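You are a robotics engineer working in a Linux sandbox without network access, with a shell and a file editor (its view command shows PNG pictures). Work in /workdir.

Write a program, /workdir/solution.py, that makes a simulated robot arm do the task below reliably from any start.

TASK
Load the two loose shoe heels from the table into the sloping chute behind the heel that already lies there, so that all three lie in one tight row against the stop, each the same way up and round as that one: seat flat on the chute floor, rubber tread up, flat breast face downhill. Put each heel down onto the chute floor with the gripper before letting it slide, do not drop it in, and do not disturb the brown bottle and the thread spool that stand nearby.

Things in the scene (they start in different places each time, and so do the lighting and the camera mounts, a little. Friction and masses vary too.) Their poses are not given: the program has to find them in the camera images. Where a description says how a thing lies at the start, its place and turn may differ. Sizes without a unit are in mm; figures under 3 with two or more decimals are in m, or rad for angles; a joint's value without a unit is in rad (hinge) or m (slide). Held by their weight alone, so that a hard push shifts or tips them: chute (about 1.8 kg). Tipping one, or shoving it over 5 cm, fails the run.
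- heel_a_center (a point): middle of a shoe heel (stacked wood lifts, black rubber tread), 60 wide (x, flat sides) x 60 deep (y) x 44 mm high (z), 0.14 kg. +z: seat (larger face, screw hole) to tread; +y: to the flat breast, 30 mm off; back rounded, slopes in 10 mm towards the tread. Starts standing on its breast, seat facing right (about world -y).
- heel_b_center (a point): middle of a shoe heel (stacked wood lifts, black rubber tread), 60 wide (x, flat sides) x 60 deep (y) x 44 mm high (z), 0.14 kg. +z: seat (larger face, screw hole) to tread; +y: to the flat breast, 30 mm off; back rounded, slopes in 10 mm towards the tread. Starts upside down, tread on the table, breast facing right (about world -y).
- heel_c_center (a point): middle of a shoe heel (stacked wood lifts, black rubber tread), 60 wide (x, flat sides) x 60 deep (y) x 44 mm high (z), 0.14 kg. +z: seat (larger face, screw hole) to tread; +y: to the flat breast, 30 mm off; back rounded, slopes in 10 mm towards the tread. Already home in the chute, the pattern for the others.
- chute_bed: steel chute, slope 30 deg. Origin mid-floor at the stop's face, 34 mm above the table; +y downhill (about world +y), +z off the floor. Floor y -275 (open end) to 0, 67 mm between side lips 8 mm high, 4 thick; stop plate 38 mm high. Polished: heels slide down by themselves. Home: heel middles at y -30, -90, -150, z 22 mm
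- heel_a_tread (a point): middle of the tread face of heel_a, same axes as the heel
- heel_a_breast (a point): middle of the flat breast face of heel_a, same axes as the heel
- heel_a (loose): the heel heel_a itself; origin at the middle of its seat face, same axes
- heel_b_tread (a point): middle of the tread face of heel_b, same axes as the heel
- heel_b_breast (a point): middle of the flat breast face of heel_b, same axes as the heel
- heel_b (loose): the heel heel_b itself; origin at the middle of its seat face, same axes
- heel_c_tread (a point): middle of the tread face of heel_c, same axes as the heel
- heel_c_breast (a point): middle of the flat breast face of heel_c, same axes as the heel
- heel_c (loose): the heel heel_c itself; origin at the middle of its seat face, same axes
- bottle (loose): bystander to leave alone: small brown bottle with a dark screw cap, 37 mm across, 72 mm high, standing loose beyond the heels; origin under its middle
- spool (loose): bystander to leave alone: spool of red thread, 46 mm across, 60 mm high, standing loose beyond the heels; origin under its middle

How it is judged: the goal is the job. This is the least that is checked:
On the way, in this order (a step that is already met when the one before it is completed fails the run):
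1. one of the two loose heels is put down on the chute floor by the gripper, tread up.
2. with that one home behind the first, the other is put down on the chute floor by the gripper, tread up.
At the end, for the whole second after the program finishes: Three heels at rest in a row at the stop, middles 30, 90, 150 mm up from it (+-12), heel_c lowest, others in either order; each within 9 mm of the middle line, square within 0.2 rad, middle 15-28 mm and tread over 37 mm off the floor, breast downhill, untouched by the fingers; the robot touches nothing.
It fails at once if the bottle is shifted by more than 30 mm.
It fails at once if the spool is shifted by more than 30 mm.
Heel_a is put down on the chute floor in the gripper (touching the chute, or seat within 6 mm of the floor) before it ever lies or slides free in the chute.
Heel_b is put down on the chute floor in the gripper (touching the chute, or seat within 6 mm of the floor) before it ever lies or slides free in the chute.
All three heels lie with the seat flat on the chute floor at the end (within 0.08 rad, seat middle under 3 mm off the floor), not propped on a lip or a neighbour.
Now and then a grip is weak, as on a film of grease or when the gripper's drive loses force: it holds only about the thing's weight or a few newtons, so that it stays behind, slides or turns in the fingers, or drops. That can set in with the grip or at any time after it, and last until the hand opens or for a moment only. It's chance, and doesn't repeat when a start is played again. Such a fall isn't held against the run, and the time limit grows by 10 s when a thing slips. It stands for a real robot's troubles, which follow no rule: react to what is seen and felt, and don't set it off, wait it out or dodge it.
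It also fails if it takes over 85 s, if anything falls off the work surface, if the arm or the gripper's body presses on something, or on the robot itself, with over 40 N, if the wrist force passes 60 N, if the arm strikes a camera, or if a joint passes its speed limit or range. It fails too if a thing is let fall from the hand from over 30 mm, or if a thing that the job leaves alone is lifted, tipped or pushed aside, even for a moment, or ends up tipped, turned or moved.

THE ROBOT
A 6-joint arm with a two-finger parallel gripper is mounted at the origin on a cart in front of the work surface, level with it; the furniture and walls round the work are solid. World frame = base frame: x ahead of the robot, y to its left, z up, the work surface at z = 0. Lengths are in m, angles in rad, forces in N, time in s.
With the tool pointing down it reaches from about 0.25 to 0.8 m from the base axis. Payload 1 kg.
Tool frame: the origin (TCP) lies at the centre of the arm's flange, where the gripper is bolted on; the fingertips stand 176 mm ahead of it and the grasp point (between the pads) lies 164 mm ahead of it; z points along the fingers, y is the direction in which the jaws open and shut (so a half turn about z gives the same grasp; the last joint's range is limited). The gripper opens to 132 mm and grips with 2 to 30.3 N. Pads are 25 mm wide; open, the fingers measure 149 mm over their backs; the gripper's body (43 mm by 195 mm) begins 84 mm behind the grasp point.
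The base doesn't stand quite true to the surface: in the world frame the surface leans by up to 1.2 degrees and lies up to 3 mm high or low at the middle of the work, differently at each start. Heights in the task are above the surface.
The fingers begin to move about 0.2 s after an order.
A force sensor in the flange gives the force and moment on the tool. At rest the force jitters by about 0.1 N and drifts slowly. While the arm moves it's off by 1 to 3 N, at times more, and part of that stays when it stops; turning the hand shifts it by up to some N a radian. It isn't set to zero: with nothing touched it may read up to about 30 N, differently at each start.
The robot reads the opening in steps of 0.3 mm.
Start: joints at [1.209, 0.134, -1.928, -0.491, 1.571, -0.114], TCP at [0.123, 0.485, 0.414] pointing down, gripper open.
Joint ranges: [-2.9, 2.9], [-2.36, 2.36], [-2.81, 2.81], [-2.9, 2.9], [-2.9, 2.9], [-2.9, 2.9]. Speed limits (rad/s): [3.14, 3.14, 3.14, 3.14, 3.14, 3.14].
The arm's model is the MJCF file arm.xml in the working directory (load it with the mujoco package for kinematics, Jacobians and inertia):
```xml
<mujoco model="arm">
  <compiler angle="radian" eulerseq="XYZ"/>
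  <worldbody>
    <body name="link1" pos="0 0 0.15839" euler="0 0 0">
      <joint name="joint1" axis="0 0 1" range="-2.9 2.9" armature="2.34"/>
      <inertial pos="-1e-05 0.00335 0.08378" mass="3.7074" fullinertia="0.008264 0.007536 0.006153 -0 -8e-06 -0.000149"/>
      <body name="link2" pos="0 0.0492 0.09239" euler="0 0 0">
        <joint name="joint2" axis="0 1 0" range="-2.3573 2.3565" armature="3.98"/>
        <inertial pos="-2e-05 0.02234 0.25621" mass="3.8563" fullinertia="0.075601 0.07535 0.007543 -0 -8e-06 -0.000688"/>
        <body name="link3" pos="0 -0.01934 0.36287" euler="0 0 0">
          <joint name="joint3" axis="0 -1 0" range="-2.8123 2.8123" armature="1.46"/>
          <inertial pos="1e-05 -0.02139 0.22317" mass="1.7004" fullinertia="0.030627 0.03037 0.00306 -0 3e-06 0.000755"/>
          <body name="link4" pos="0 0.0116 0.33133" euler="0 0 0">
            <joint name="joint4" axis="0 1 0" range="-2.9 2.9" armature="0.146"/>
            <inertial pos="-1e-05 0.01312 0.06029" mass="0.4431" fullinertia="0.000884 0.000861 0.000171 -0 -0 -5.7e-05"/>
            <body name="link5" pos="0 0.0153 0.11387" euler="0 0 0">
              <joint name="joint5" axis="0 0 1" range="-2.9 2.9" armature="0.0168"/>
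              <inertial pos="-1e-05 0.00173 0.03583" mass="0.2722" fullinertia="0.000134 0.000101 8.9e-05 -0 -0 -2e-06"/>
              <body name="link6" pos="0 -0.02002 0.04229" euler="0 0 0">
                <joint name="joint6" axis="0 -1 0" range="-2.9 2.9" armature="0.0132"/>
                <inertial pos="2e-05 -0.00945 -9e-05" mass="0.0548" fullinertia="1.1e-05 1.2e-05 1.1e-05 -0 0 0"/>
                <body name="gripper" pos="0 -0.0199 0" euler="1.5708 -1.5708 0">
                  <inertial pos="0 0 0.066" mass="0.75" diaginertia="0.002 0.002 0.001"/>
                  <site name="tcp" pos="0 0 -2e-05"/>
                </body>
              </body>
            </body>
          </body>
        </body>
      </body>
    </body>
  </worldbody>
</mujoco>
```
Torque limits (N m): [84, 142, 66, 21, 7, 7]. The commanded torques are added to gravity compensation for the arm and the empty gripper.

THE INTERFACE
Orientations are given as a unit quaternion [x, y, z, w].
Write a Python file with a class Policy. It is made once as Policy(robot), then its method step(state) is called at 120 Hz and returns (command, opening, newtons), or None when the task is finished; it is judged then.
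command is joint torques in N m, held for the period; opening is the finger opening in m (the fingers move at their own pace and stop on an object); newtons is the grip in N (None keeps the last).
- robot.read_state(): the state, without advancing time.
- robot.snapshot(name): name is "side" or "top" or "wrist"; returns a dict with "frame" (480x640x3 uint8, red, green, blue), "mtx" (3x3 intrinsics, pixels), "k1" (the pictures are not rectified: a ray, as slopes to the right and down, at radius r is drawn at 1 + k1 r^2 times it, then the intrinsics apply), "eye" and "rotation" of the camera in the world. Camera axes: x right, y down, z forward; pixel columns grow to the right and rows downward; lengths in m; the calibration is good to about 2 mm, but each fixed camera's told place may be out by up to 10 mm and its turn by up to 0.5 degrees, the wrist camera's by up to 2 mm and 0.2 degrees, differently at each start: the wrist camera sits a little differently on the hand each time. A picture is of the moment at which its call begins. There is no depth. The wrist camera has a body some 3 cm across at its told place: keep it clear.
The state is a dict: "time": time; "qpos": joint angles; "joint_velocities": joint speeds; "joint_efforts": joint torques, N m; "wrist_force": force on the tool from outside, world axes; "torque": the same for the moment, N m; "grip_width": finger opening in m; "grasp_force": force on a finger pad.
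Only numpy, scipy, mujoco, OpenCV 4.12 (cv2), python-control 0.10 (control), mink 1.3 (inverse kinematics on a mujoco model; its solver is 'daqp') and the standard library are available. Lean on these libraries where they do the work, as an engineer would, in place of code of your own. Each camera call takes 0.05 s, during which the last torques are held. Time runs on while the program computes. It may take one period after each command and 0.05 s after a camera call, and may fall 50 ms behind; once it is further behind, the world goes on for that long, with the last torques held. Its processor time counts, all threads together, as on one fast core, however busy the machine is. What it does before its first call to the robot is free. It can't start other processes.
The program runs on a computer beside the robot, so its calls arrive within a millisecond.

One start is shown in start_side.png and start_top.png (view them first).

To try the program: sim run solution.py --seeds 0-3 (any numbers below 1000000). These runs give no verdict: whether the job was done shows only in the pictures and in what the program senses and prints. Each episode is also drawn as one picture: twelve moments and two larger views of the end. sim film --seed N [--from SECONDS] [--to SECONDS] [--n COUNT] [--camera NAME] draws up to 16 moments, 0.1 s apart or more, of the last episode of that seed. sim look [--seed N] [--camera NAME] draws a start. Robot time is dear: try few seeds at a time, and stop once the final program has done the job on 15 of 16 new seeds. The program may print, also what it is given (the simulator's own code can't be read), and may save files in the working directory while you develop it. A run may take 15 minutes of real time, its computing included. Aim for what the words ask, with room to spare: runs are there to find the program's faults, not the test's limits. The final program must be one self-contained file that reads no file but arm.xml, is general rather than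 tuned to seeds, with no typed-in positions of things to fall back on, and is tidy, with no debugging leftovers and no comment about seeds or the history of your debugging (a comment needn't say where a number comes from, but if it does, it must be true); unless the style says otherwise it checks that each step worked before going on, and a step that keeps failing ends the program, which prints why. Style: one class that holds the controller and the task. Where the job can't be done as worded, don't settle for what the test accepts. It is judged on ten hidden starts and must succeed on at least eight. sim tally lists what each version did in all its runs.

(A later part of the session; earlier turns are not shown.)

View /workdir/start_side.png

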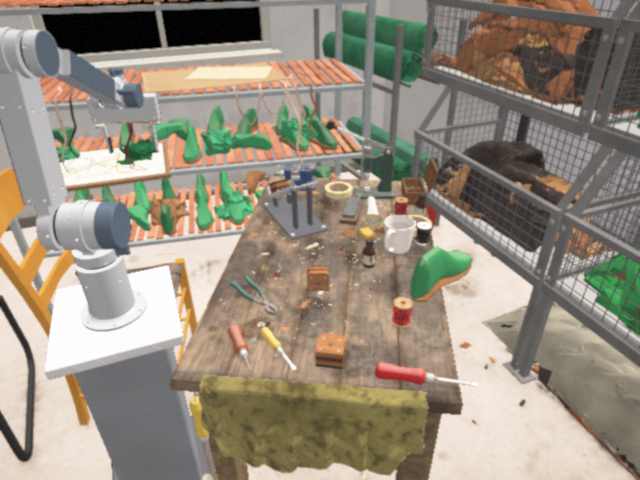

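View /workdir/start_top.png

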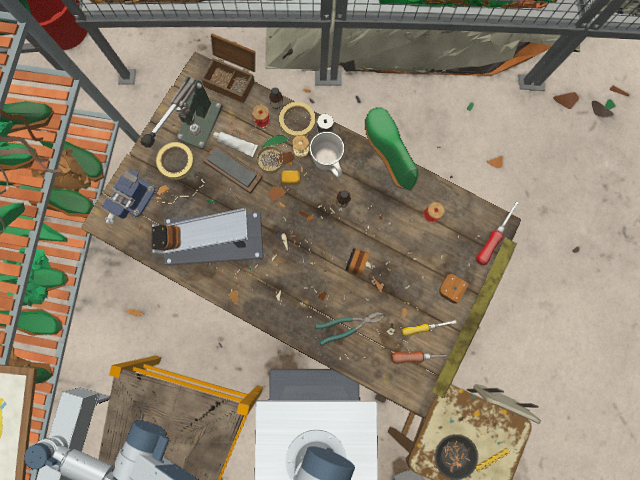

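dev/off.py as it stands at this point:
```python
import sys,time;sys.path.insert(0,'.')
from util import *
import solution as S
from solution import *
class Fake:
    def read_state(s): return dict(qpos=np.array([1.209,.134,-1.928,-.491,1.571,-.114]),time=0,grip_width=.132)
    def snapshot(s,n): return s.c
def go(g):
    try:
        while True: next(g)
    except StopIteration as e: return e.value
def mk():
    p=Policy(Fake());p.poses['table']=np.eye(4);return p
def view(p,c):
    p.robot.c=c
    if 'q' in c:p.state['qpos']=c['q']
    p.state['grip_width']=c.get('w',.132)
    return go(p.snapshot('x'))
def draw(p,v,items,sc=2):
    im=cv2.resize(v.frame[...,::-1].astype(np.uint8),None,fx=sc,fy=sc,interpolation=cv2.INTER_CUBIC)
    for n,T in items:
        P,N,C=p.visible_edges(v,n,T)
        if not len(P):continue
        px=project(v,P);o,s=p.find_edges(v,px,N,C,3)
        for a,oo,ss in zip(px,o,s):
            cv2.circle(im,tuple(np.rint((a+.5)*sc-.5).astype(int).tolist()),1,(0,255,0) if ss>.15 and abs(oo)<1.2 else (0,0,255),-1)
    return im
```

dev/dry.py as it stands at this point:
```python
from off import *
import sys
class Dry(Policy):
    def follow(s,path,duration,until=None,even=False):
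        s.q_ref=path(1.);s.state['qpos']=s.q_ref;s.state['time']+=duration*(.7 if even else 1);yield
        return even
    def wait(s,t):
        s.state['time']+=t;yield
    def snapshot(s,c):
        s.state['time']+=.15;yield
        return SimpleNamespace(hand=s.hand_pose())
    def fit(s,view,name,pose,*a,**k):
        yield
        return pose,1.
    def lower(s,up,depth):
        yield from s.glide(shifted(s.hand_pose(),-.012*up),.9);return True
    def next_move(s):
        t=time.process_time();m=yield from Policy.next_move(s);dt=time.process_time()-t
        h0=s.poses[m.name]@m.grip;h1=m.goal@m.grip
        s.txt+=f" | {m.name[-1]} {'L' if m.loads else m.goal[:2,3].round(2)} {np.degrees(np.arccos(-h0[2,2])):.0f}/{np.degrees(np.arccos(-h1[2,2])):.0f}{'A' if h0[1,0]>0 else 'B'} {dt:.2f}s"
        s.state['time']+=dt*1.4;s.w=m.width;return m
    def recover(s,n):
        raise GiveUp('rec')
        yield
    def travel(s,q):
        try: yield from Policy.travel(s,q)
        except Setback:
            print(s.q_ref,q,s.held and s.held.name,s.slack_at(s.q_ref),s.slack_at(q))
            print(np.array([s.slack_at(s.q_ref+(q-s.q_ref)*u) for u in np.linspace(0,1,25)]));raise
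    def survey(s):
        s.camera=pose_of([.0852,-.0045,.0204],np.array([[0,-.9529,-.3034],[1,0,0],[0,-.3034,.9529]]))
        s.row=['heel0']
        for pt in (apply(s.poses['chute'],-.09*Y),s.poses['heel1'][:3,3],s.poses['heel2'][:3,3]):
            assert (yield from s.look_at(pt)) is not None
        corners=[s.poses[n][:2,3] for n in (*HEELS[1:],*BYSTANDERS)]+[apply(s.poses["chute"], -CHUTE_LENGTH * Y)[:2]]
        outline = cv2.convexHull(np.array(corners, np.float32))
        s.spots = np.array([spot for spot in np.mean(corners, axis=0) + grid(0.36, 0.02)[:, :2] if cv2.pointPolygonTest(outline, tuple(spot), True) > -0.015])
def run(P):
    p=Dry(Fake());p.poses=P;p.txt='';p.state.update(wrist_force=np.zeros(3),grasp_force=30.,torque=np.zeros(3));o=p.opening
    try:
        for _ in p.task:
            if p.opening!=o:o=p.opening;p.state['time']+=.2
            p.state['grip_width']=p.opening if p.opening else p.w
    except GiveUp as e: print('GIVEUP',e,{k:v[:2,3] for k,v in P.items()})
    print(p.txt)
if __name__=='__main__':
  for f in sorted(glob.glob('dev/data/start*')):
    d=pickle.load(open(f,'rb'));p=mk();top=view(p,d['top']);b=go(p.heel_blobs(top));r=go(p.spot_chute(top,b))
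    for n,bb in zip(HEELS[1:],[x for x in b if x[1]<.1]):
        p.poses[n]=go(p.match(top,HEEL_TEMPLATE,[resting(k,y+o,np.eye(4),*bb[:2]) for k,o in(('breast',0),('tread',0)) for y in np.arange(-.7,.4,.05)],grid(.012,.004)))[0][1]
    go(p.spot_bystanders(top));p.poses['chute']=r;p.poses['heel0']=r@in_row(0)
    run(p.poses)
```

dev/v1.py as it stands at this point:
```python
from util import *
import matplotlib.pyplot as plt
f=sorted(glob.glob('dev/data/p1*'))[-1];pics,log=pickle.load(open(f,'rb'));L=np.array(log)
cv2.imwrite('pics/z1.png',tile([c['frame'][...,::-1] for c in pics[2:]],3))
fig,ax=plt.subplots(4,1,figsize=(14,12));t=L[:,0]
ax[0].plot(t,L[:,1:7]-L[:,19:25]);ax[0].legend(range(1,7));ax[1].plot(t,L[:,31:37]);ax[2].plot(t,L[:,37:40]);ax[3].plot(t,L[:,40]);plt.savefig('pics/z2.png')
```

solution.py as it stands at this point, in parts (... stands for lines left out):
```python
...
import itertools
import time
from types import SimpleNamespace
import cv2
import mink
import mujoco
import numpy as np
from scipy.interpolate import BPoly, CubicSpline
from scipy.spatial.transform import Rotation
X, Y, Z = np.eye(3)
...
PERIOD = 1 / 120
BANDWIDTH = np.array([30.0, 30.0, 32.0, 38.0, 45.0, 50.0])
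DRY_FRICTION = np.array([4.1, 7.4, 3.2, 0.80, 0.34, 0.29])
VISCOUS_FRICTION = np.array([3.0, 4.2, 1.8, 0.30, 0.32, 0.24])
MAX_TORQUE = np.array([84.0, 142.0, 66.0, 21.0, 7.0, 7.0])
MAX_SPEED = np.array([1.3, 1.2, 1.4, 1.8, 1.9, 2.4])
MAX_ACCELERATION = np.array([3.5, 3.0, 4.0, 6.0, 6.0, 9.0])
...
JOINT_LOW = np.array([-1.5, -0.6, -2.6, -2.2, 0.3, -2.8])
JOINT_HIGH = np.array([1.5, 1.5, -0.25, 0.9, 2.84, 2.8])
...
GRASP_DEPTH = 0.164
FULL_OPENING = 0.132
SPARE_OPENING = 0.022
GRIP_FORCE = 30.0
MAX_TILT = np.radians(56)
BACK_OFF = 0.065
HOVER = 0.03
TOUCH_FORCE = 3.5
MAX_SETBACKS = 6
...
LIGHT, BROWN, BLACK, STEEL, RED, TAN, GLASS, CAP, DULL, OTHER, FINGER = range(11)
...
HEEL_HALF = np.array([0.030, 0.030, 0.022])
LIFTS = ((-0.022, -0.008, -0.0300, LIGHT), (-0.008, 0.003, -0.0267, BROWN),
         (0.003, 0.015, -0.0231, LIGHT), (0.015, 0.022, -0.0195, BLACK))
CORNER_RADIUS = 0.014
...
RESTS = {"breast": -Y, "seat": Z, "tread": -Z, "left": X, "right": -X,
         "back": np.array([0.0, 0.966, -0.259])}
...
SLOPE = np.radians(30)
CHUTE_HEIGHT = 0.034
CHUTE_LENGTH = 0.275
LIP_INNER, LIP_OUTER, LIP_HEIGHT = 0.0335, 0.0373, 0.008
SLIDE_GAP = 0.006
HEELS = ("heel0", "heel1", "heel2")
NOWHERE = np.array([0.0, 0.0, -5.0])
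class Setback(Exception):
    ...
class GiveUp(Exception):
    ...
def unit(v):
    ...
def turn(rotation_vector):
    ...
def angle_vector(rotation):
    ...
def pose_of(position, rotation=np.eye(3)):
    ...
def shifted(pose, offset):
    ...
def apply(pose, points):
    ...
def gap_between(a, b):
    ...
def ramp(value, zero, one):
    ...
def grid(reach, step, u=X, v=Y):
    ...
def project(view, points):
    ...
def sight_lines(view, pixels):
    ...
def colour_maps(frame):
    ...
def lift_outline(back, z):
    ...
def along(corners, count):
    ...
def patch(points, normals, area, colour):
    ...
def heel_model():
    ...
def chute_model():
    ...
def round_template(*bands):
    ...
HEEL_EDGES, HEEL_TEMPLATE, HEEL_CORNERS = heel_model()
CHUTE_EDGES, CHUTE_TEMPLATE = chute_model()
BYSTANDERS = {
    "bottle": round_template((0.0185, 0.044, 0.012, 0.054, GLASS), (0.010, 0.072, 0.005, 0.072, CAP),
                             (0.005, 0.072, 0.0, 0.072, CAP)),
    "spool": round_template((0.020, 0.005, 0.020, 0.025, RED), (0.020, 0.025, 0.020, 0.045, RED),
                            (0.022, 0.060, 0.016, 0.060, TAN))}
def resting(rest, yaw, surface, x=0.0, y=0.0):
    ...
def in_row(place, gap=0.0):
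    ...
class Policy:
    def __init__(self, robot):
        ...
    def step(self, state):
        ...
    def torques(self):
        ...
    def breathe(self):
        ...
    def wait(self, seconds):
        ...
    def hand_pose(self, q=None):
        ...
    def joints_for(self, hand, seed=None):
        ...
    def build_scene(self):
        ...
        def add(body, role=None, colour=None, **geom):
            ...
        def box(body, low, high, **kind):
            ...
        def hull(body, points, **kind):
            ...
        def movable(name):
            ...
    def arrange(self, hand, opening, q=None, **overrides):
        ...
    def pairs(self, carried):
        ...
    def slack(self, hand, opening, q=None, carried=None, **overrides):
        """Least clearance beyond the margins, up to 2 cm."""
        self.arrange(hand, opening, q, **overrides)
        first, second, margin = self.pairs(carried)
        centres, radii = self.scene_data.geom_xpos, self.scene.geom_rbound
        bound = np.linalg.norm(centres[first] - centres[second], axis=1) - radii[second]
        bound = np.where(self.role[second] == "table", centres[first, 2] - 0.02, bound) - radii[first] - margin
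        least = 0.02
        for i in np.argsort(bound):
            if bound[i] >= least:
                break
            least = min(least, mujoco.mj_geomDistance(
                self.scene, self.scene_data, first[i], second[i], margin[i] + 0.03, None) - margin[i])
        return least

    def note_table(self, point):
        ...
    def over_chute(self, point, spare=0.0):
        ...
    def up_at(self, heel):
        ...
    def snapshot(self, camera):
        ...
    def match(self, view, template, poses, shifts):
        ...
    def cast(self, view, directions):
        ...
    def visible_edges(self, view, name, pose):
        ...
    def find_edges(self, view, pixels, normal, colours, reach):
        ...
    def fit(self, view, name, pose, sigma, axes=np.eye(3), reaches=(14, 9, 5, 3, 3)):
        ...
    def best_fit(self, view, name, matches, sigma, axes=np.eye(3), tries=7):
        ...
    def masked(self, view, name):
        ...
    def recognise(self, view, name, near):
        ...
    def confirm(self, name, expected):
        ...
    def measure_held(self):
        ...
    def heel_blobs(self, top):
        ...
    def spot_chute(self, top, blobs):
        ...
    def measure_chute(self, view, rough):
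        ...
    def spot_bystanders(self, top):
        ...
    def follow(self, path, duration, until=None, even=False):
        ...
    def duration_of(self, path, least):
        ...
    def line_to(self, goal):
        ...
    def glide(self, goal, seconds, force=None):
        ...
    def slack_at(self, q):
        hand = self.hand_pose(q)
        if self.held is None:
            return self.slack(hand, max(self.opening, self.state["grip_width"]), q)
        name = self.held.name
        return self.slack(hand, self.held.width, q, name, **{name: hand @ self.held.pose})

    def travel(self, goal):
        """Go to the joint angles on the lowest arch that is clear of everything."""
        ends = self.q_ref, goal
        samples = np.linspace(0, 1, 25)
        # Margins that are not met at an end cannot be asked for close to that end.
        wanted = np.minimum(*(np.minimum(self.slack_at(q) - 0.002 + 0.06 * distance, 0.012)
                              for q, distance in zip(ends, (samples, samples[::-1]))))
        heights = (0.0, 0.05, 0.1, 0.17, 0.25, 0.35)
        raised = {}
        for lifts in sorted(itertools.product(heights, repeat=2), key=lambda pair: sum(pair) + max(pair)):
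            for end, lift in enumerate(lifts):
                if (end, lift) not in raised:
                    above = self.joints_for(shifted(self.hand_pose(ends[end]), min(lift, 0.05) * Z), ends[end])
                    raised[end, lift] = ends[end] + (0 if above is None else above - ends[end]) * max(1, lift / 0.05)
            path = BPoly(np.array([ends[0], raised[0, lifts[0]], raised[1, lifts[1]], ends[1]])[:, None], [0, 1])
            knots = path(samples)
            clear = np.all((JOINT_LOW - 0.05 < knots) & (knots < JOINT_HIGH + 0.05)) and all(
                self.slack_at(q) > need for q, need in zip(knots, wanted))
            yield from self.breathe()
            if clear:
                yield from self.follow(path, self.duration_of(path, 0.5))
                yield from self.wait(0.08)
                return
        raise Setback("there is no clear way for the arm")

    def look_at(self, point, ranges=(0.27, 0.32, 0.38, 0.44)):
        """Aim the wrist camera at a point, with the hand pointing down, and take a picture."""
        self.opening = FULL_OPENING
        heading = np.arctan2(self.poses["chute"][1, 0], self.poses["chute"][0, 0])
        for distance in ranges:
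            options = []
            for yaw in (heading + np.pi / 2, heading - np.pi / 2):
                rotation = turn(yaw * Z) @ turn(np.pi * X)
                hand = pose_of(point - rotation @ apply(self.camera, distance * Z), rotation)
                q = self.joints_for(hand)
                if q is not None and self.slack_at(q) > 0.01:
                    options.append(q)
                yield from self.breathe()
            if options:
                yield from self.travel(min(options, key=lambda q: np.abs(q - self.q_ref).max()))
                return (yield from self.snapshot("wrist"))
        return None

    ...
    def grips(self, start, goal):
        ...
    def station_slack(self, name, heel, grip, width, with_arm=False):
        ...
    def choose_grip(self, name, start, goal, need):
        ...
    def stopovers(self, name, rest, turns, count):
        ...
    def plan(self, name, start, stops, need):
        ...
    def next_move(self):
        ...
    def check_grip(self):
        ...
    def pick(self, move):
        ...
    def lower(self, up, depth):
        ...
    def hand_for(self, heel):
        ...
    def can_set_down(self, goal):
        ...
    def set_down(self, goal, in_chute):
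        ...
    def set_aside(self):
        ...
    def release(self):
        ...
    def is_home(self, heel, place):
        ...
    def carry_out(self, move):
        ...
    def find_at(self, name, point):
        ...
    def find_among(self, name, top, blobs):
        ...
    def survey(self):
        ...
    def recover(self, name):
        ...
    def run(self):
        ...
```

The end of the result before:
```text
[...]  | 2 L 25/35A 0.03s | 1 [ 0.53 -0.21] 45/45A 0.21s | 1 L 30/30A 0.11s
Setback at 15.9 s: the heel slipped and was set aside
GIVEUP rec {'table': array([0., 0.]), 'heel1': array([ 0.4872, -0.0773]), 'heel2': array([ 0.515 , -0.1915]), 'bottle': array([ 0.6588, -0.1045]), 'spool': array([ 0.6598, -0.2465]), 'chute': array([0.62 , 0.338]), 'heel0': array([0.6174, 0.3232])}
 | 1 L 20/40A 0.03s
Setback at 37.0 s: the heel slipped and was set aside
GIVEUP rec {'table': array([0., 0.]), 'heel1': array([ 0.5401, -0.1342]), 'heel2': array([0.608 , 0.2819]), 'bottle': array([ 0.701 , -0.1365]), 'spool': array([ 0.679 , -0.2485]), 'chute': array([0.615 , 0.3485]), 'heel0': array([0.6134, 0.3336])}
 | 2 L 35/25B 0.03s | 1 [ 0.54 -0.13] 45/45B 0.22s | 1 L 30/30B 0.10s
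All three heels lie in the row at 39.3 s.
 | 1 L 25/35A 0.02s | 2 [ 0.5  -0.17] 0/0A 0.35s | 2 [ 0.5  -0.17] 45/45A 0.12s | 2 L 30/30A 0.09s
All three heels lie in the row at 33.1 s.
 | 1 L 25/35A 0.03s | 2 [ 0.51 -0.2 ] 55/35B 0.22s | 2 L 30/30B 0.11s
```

```bash
cd /workdir; python - <<'E'
s=open('dev/dry.py').read()
s=s.replace("    def survey(s):","""    def can_set_down(s,g):
        r=Policy.can_set_down(s,g)
        if not r and g[1,3]>0:
            grip=np.linalg.inv(s.held.pose);print('cant',[s.station_slack(s.held.name,g,grip,s.held.width,w) for w in (0,1)])
            h=g@grip;s.slack(h,.082,None,**{s.held.name:None})
            for a,b,m in zip(*s.pairs(None)):
                d=mujoco.mj_geomDistance(s.scene,s.scene_data,a,b,m+.03,None)
                if d<m:print(a,b,s.owner[a],s.owner[b],d)
        return r
    def survey(s):""")
open('dev/dry.py','w').write(s)
E
python dev/dry.py | grep -A4 cant | cut -c1-150; sed -n 100,130p solution.py
```

```text
cant [np.float64(-0.014), np.float64(-0.014)]
5 27 palm chute 0.0
Setback at 35.3 s: the heel slipped and was set aside
GIVEUP rec {'table': array([0., 0.]), 'heel1': array([0.5832, 0.2267]), 'heel2': array([ 0.5404, -0.199 ]), 'bottle': array([ 0.683, -0.114]), 'spool'
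 | 1 [ 0.5  -0.26] 40/50A 0.04s | 1 L 15/45A 0.06s | 2 L 30/30B 0.05s
--
cant [np.float64(-0.014), np.float64(-0.014)]
4 25 palm chute 0.0
Setback at 32.8 s: the heel slipped and was set aside
GIVEUP rec {'table': array([0., 0.]), 'heel1': array([ 0.5207, -0.1685]), 'heel2': array([0.573 , 0.2569]), 'bottle': array([ 0.6828, -0.154 ]), 'spoo
 | 2 L 25/35A 0.02s | 1 [ 0.52 -0.17] 45/45A 0.19s | 1 L 25/35A 0.08s
--
cant [np.float64(-0.014), np.float64(-0.014)]
4 24 palm chute 0.0
Setback at 15.8 s: the heel slipped and was set aside
GIVEUP rec {'table': array([0., 0.]), 'heel1': array([ 0.5798, -0.171 ]), 'heel2': array([ 0.479 , -0.1175]), 'bottle': array([ 0.6375, -0.0795]), 'sp
 | 1 L 25/35A 0.01s
cant [np.float64(-0.004), np.float64(-0.004)]
6 18 finger0 heel2 0.0
Setback at 33.0 s: the heel slipped and was set aside
GIVEUP rec {'table': array([0., 0.]), 'heel1': array([ 0.5318, -0.2105]), 'heel2': array([0.5866, 0.278 ]), 'bottle': array([ 0.678, -0.137]), 'spool'
 | 2 L 25/35A 0.02s | 1 [ 0.53 -0.21] 45/45A 0.13s | 1 L 30/30A 0.06s
cant [np.float64(-0.014), np.float64(-0.014)]
4 25 palm chute 0.0
Setback at 15.9 s: the heel slipped and was set aside
GIVEUP rec {'table': array([0., 0.]), 'heel1': array([ 0.4872, -0.0773]), 'heel2': array([ 0.515 , -0.1915]), 'bottle': array([ 0.6588, -0.1045]), 'sp
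 | 1 L 20/40A 0.01s
cant [np.float64(-0.014), np.float64(-0.014)]
5 27 palm chute 0.0
Setback at 36.8 s: the heel slipped and was set aside
GIVEUP rec {'table': array([0., 0.]), 'heel1': array([ 0.5401, -0.1342]), 'heel2': array([0.608 , 0.2819]), 'bottle': array([ 0.701 , -0.1365]), 'spoo
 | 2 L 35/25B 0.02s | 1 [ 0.54 -0.13] 45/45B 0.11s | 1 L 30/30B 0.05s
def apply(pose, points):
    return np.asarray(points) @ pose[:3, :3].T + pose[:3, 3]


def gap_between(a, b):
    """Distance and angle between two poses."""
    return (np.linalg.norm(a[:3, 3] - b[:3, 3]),
            np.linalg.norm(angle_vector(a[:3, :3].T @ b[:3, :3])))


def ramp(value, zero, one):
    return np.clip((value - zero) / (one - zero), 0, 1)


def grid(reach, step, u=X, v=Y):
    """Offsets on a square grid in the plane of u and v."""
    ticks = step * np.arange(-round(reach / step), round(reach / step) + 1)
    return (ticks[:, None, None] * u + ticks[None, :, None] * v).reshape(-1, 3)


def project(view, points):
    local = (points - view.eye) @ view.rotation
    slopes = local[..., :2] / np.maximum(local[..., 2:], 1e-3)
    radius2 = np.minimum(slopes[..., :1] ** 2 + slopes[..., 1:] ** 2, 2.0)
    return slopes * (1 + view.k1 * radius2) * view.focal + view.centre


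def sight_lines(view, pixels):
    drawn = slopes = (pixels - view.centre) / view.focal
    for _ in range(3):
        slopes = drawn / (1 + view.k1 * np.sum(slopes ** 2, axis=1, keepdims=True))
```

```bash
cd /workdir; cat > dev/gd.py <<'E'
from off import *
from scipy.optimize import nnls
p=mk();m,d=p.scene,p.scene_data;rng=np.random.default_rng(0)
def verts(g):
    if m.geom_type[g]==6: v=np.array(list(itertools.product((-1,1),repeat=3)))*m.geom_size[g]
    elif m.geom_type[g]==7: i=m.geom_dataid[g];v=m.mesh_vert[m.mesh_vertadr[i]:][:m.mesh_vertnum[i]]
    else: return None
    return v@d.geom_xmat[g].reshape(3,3).T+d.geom_xpos[g]
def ref(a,b):
    A,B=verts(a),verts(b)
    if A is None or B is None:return None
    M=np.block([[A.T,-B.T],[30*np.ones(len(A)),np.zeros(len(B))],[np.zeros(len(A)),30*np.ones(len(B))]])
    return nnls(M,[0,0,0,30,30],maxiter=2000)[1]
for tol,jit in((1e-6,0),(1e-5,0),(1e-4,0),(1e-6,1e-3),(1e-5,1e-3)):
  m.opt.ccd_tolerance=tol;n=z=zs=hi=lo=0
  for k in range(600):
    C=pose_of([.6,.35,.034],turn(rng.uniform(-.3,.3)*Z)@turn(-SLOPE*X));p.poses.update(chute=C,heel0=C@in_row(0),heel1=C@in_row(1))
    G=C@in_row(2,.006);h=G@p.grips(G,G)[rng.integers(30)][1];h=shifted(h,C[:3,2]*rng.uniform(-.01,.04))@pose_of(np.zeros(3),turn(jit*np.array([.3,.5,.8])))
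    p.arrange(h,.082)
    for a,b,mg in zip(*p.pairs(None)):
        if np.linalg.norm(d.geom_xpos[a]-d.geom_xpos[b])>.3:continue
        r=ref(a,b)
        if r is None or r<1e-4:continue
        x=mujoco.mj_geomDistance(m,d,a,b,mg+.03,None);r=min(r,mg+.03);n+=1
        if x==0: z+=1;zs+=mujoco.mj_geomDistance(m,d,b,a,mg+.03,None)==0
        elif x>r+5e-4:hi+=1
        elif x<r-5e-4:lo+=1
  print(tol,jit,n,z,zs,hi,lo)
E
python dev/gd.py
```

```text
1e-06 0 18920 15 15 0 0
1e-05 0 18981 22 22 0 0
0.0001 0 18958 12 12 0 0
1e-06 0.001 18932 14 14 0 0
1e-05 0.001 18956 9 9 0 0
```

```bash
cd /workdir; python - <<'E'
s=open('solution.py').read()
s=s.replace("""            least = min(least, mujoco.mj_geomDistance(
                self.scene, self.scene_data, first[i], second[i], margin[i] + 0.03, None) - margin[i])
        return least
""","""            least = min(least, self.distance(first[i], second[i], margin[i] + 0.03) - margin[i])
        return least

    def distance(self, first, second, limit):
        \"\"\"Distance of two shapes.  MuJoCo can give a false zero for aligned faces; a nudge cures that.\"\"\"
        for nudge in 1e-4 * np.array([X, Y, Z, -X, -Y, -Z]):
            distance = mujoco.mj_geomDistance(self.scene, self.scene_data, first, second, limit, None)
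            if distance != 0:
                break
            self.scene_data.geom_xpos[first] += nudge
        return distance
""")
a=s.index("    def travel(self, goal):");b=s.index("    def look_at(")
s=s[:a]+'''    def arches(self, start, goal):
        """Joint paths from start to goal, from the direct one to the highest arch."""
        offsets = [0 * Z, 0.05 * Z, 0.1 * Z, 0.17 * Z, 0.25 * Z, 0.25 * Z - 0.1 * X, 0.36 * Z - 0.12 * X]
        controls = [[self.joints_for(shifted(self.hand_pose(q), offset), q) if offset.any() else q
                     for offset in offsets] for q in (start, goal)]
        for i, j in sorted(itertools.product(range(len(offsets)), repeat=2), key=lambda pair: sum(pair) + max(pair)):
            if controls[0][i] is not None and controls[1][j] is not None:
                yield BPoly(np.array([start, controls[0][i], controls[1][j], goal])[:, None], [0, 1])

    def travel(self, goal):
        """Go to the joint angles on the lowest arch that is clear of everything."""
        samples = np.linspace(0, 1, 31)
        # The slack asked for grows from what each end has.
        wanted = np.minimum(*(np.minimum(self.slack_at(q) - 0.002 + 0.04 * distance, 0.01)
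                              for q, distance in ((self.q_ref, samples), (goal, samples[::-1]))))
        best, least_lack = None, 0.012
        for path in self.arches(self.q_ref, goal):
            lack = 0.0
            for q, need in zip(path(samples), wanted):
                lack = max(lack, need - self.slack_at(q))
                if lack >= least_lack:
                    break
            if lack < least_lack:
                best, least_lack = path, lack
            yield from self.breathe()
            if least_lack == 0:
                break
        if best is None:
            raise Setback("there is no clear way for the arm")
        yield from self.follow(best, self.duration_of(best, 0.5))
        yield from self.wait(0.08)

'''+s[b:]
open('solution.py','w').write(s)
E
python dev/dry.py
```

```text
All three heels lie in the row at 31.2 s.
 | 1 L 25/35A 0.03s | 2 [ 0.48 -0.12] 45/45A 0.25s | 2 L 25/35A 0.13s
All three heels lie in the row at 31.0 s.
 | 1 L 25/35A 0.04s | 2 [ 0.56 -0.16] 45/45A 0.26s | 2 L 25/35A 0.14s
All three heels lie in the row at 32.2 s.
 | 2 L 10/50A 0.03s | 1 [ 0.54 -0.2 ] 45/45B 0.27s | 1 L 25/35B 0.13s
All three heels lie in the row at 38.3 s.
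 | 2 L 25/35A 0.04s | 1 [ 0.5  -0.14] 0/0A 0.63s | 1 [ 0.5  -0.14] 45/45A 0.25s | 1 L 25/35A 0.17s
All three heels lie in the row at 30.5 s.
 | 2 L 25/35A 0.03s | 1 [ 0.52 -0.17] 45/45A 0.24s | 1 L 25/35A 0.14s
All three heels lie in the row at 31.7 s.
 | 2 L 20/40A 0.03s | 1 [ 0.54 -0.17] 45/45A 0.23s | 1 L 25/35A 0.12s
All three heels lie in the row at 31.0 s.
 | 2 L 25/35A 0.04s | 1 [ 0.5  -0.08] 35/55A 0.31s | 1 L 25/35A 0.11s
All three heels lie in the row at 31.0 s.
 | 2 L 25/35A 0.02s | 1 [ 0.55 -0.13] 45/45A 0.16s | 1 L 25/35A 0.09s
All three heels lie in the row at 31.4 s.
 | 1 L 25/35A 0.04s | 2 [ 0.49 -0.1 ] 45/45A 0.27s | 2 L 25/35A 0.08s
All three heels lie in the row at 32.1 s.
 | 2 L 25/35A 0.03s | 1 [ 0.51 -0.17] 45/45B 0.15s | 1 L 25/35B 0.08s
All three heels lie in the row at 30.8 s.
 | 1 L 25/35A 0.02s | 2 [ 0.48 -0.11] 45/45A 0.14s | 2 L 25/35A 0.08s
All three heels lie in the row at 30.4 s.
 | 2 L 25/35A 0.04s | 1 [ 0.53 -0.21] 45/45A 0.27s | 1 L 25/35A 0.14s
All three heels lie in the row at 32.8 s.
 | 1 L 25/35A 0.03s | 2 [ 0.51 -0.16] 55/35B 0.29s | 2 L 25/35B 0.14s
All three heels lie in the row at 31.9 s.
 | 2 L 15/45A 0.02s | 1 [ 0.54 -0.13] 45/45B 0.16s | 1 L 25/35B 0.08s
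All three heels lie in the row at 38.8 s.
 | 1 L 25/35A 0.04s | 2 [ 0.5  -0.17] 0/0A 0.45s | 2 [ 0.5  -0.17] 45/45A 0.25s | 2 L 25/35A 0.13s
All three heels lie in the row at 32.3 s.
 | 1 L 25/35A 0.03s | 2 [ 0.51 -0.2 ] 55/35B 0.26s | 2 L 25/35B 0.13s
```

```bash
cd /workdir; python - <<'E'
s=open('solution.py').read()
a=s.index("        # The slack asked for grows");b=s.index("            if lack < least_lack:")
s=s[:a]+'''        # The slack asked for grows from what each end has; a path may fall short of it down to the floor.
        at_start, at_goal = self.slack_at(self.q_ref), self.slack_at(goal)
        wanted = np.minimum(at_start + 0.04 * samples, at_goal + 0.04 * samples[::-1]).clip(max=0.012) - 0.002
        floor = min(0.0, at_start, at_goal) - 0.002
        best, least_lack = None, np.inf
        for path in self.arches(self.q_ref, goal):
            lack = 0.0
            for q, need in zip(path(samples), wanted):
                slack = self.slack_at(q)
                lack = max(lack, need - slack) if slack > floor else np.inf
                if lack >= least_lack:
                    break
'''+s[b:]
open('solution.py','w').write(s)
E
cat > dev/wrap_tail.py <<'E'

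import pickle as _pk, os as _os
np.set_printoptions(precision=4,suppress=True,linewidth=160)
_Base=Policy
class Policy(_Base):
    def __init__(s,robot):
        s.L=[];s.shots=[];s.ev=[];s.fits=[]
        class R:
            def read_state(_):return robot.read_state()
            def snapshot(_,n):
                c=robot.snapshot(n);s.shots.append(dict(c,name=n,q=np.array(s.state['qpos']),w=s.state['grip_width'],t=s.state['time']));return c
        super().__init__(R())
    def say(s,*a):print(f"{s.state['time']:5.1f}",*a)
    def step(s,st):
        try:r=super().step(st)
        except Exception:
            s.dump();raise
        if r is None:s.dump()
        else:s.L.append(np.r_[st['time'],s.q_ref,s.v_ref,st['qpos'],st['joint_velocities'],r[0],st['wrist_force'],st['grip_width'],st['grasp_force']])
        return r
    def dump(s):
        fn='dev/data/run_%d_%d.pkl'%(time.time()*10,abs(s.L[0][31])*1000)
        _pk.dump((s.shots,np.array(s.L),s.fits),open(fn,'wb'));print(fn)
    def fit(s,view,name,pose,*a,**k):
        r=yield from super().fit(view,name,pose,*a,**k)
        s.fits.append((len(s.shots)-1,name,pose,r[0],r[1],dict(s.poses)));s.lastq=r[1]
        if name=='chute':s.say('chute',round(r[1],2),(np.linalg.inv(pose)@r[0])[:3,3]*1e3,Rotation.from_matrix(r[0][:3,:3]).as_euler('xyz'))
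        return r
    def recognise(s,*a):
        n=len(s.fits);r=yield from super().recognise(*a)
        s.say('recog',a[1],None if r is None else (r[:3,3],r[2,:3].round(1)),sorted([round(float(f[4]),2) for f in s.fits[n:]])[::-1][:5]);return r
    def confirm(s,n,e):
        r=yield from super().confirm(n,e);s.say('confirm',round(s.lastq,2),(np.linalg.inv(e)@r)[:3,3].round(4)*1e3,round(gap_between(e,r)[1],3));return r
    def measure_held(s):
        e=s.held.pose;r=yield from super().measure_held();s.say('  held',round(s.lastq,2),(s.held.pose-e)[:3,3].round(4)*1e3,round(gap_between(e,s.held.pose)[1],3),r[1],round(s.state['grasp_force'],1));return r
    def lower(s,up,d):
        h=s.hand_pose();r=yield from super().lower(up,d);s.say('  lower',r,round(1e3*(h-s.hand_pose())[:3,3]@up,1));return r
    def next_move(s):
        m=yield from super().next_move();h0=s.poses[m.name]@m.grip;h1=m.goal@m.grip
        s.say(f"MOVE {m.name} {'L' if m.loads else m.goal[:2,3].round(2)} {np.degrees(np.arccos(-h0[2,2])):.0f}/{np.degrees(np.arccos(-h1[2,2])):.0f}{'A' if h0[1,0]>0 else 'B'}");return m
E
cat > dev/go.sh <<'E'
cd /workdir; cat solution.py dev/wrap_tail.py $2 > dev/wrapped.py; sim run dev/wrapped.py --seeds $1
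E
bash dev/go.sh 0-0
```

```text
seed 0: ran (32.45 s)
  peaks (forces smoothed over 0.04 s; joint_speed as a share of its limit): {'wrist_N': 3.68, 'joint_speed': 0.61}
  printed:
      2.3 chute 0.99 [-0.2058  0.0037 -0.2805] [-0.5103  0.0002 -0.1889]
      4.9 recog heel1 (array([ 0.4514, -0.2719,  0.03  ]), array([-0., -1.,  0.])) [0.8, 0.58, 0.52, 0.46, 0.28]
      6.2 recog heel2 (array([ 0.4953, -0.1666,  0.0227]), array([ 0., -0., -1.])) [0.93, 0.36, 0.29, 0.26, 0.22]
      6.4 MOVE heel1 L 30/31A
      7.6 confirm 0.86 [0.2 0.2 0. ] 0.007
      8.8   held 0.82 [-0.   0.6  0.1] 0.005 False 30.0
      9.4   held 0.87 [-0.  0.  0.] 0.001 False 30.0
     11.3   held 0.89 [-0.1  0.   0.1] 0.002 False 30.0
     11.3 chute 0.0 [ 0. -0.  0.] [-0.5103  0.0002 -0.1889]
     12.6   lower True 11.2
     12.6   held 0.9 [-0.1  0.   0.1] 0.003 False 30.0
     13.7 confirm 0.87 [ 0.2 -0.   1.2] 0.012
     13.7 MOVE heel2 [ 0.55 -0.16] 44/46A
     16.3 confirm 0.78 [ 0.1 -1.  -0.5] 0.007
     17.6   held 0.7 [0.  0.6 0.2] 0.003 False 30.0
     18.1   held 0.79 [-0. -0.  0.] 0.002 False 30.0
     20.5   held 0.77 [-0.1  0.   0.1] 0.002 False 30.0
     21.8   lower True 11.8
     21.9   held 0.78 [ 0.  -0.  -0.1] 0.001 False 30.0
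     22.9 confirm 0.84 [-0.4  0.  -0.5] 0.01
     22.9 MOVE heel2 L 29/31A
     24.8 confirm 0.89 [0.  0.2 0.5] 0.018
     26.1   held 0.88 [-0.1  0.6  0.1] 0.002 False 30.0
     26.7   held 0.88 [-0.  0.  0.] 0.001 False 30.0
     28.6   held 0.89 [-0.1 -0.   0.1] 0.002 False 30.0
     28.6 chute 0.95 [ 0.1684 -0.      0.0343] [-0.5104  0.0001 -0.1891]
     29.9   lower True 11.0
     29.9   held 0.91 [-0.1  0.   0.1] 0.003 False 30.0
     30.9 confirm 0.88 [0.2 0.  1.3] 0.012
    All three heels lie in the row at 31.1 s.
    dev/data/run_17992243111_2689.pkl
seed 0 drawn, picture: /workdir/pics/film_21_0.png
1 run
```

```bash
cd /workdir; cat > dev/v2.py <<'E'
from off import *
import matplotlib.pyplot as plt
f=sys.argv[1] if len(sys.argv)>1 and sys.argv[1]!='-' else sorted(glob.glob('dev/data/run*'))[-1]
t0,t1=(float(sys.argv[2]),float(sys.argv[3])) if len(sys.argv)>3 else (0,999)
shots,L,fits=pickle.load(open(f,'rb'));p=mk();ims=[]
for i,c in enumerate(shots):
    if not t0<=c['t']<=t1:continue
    v=view(p,c);fs=[x for x in fits if x[0]==i];it=[]
    for n in {x[1] for x in fs}:
        b=max([x for x in fs if x[1]==n],key=lambda x:x[4]);p.poses=dict(b[5]);it.append((n,b[3]))
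    p.poses.update(dict(it))
    im=draw(p,v,it,1);cv2.putText(im,'%d %.1f'%(i,c['t']),(5,25),0,.8,(0,255,255),2);ims.append(im)
im=tile(ims,5 if len(ims)>12 else 3);k=min(1,2000/im.shape[1]);cv2.imwrite('pics/z1.png',cv2.resize(im,None,fx=k,fy=k,interpolation=cv2.INTER_AREA))
L=L[(L[:,0]>t0)&(L[:,0]<t1)]
fig,ax=plt.subplots(4,1,figsize=(16,12));t=L[:,0]
ax[0].plot(t,L[:,1:7]-L[:,13:19]);ax[0].legend(range(1,7));ax[1].plot(t,L[:,25:31]);ax[2].plot(t,L[:,31:34]);ax[3].plot(t,L[:,34]*1e3,t,L[:,35]);plt.tight_layout();plt.savefig('pics/z2.png')
print(np.unique(np.diff(t).round(3),return_counts=True))
E
python dev/v2.py
```

View /workdir/pics/film_21_0.png

View /workdir/pics/z1.png

View /workdir/pics/z2.png

```text
(array([0.008, 0.058]), array([3576,   22]))
```

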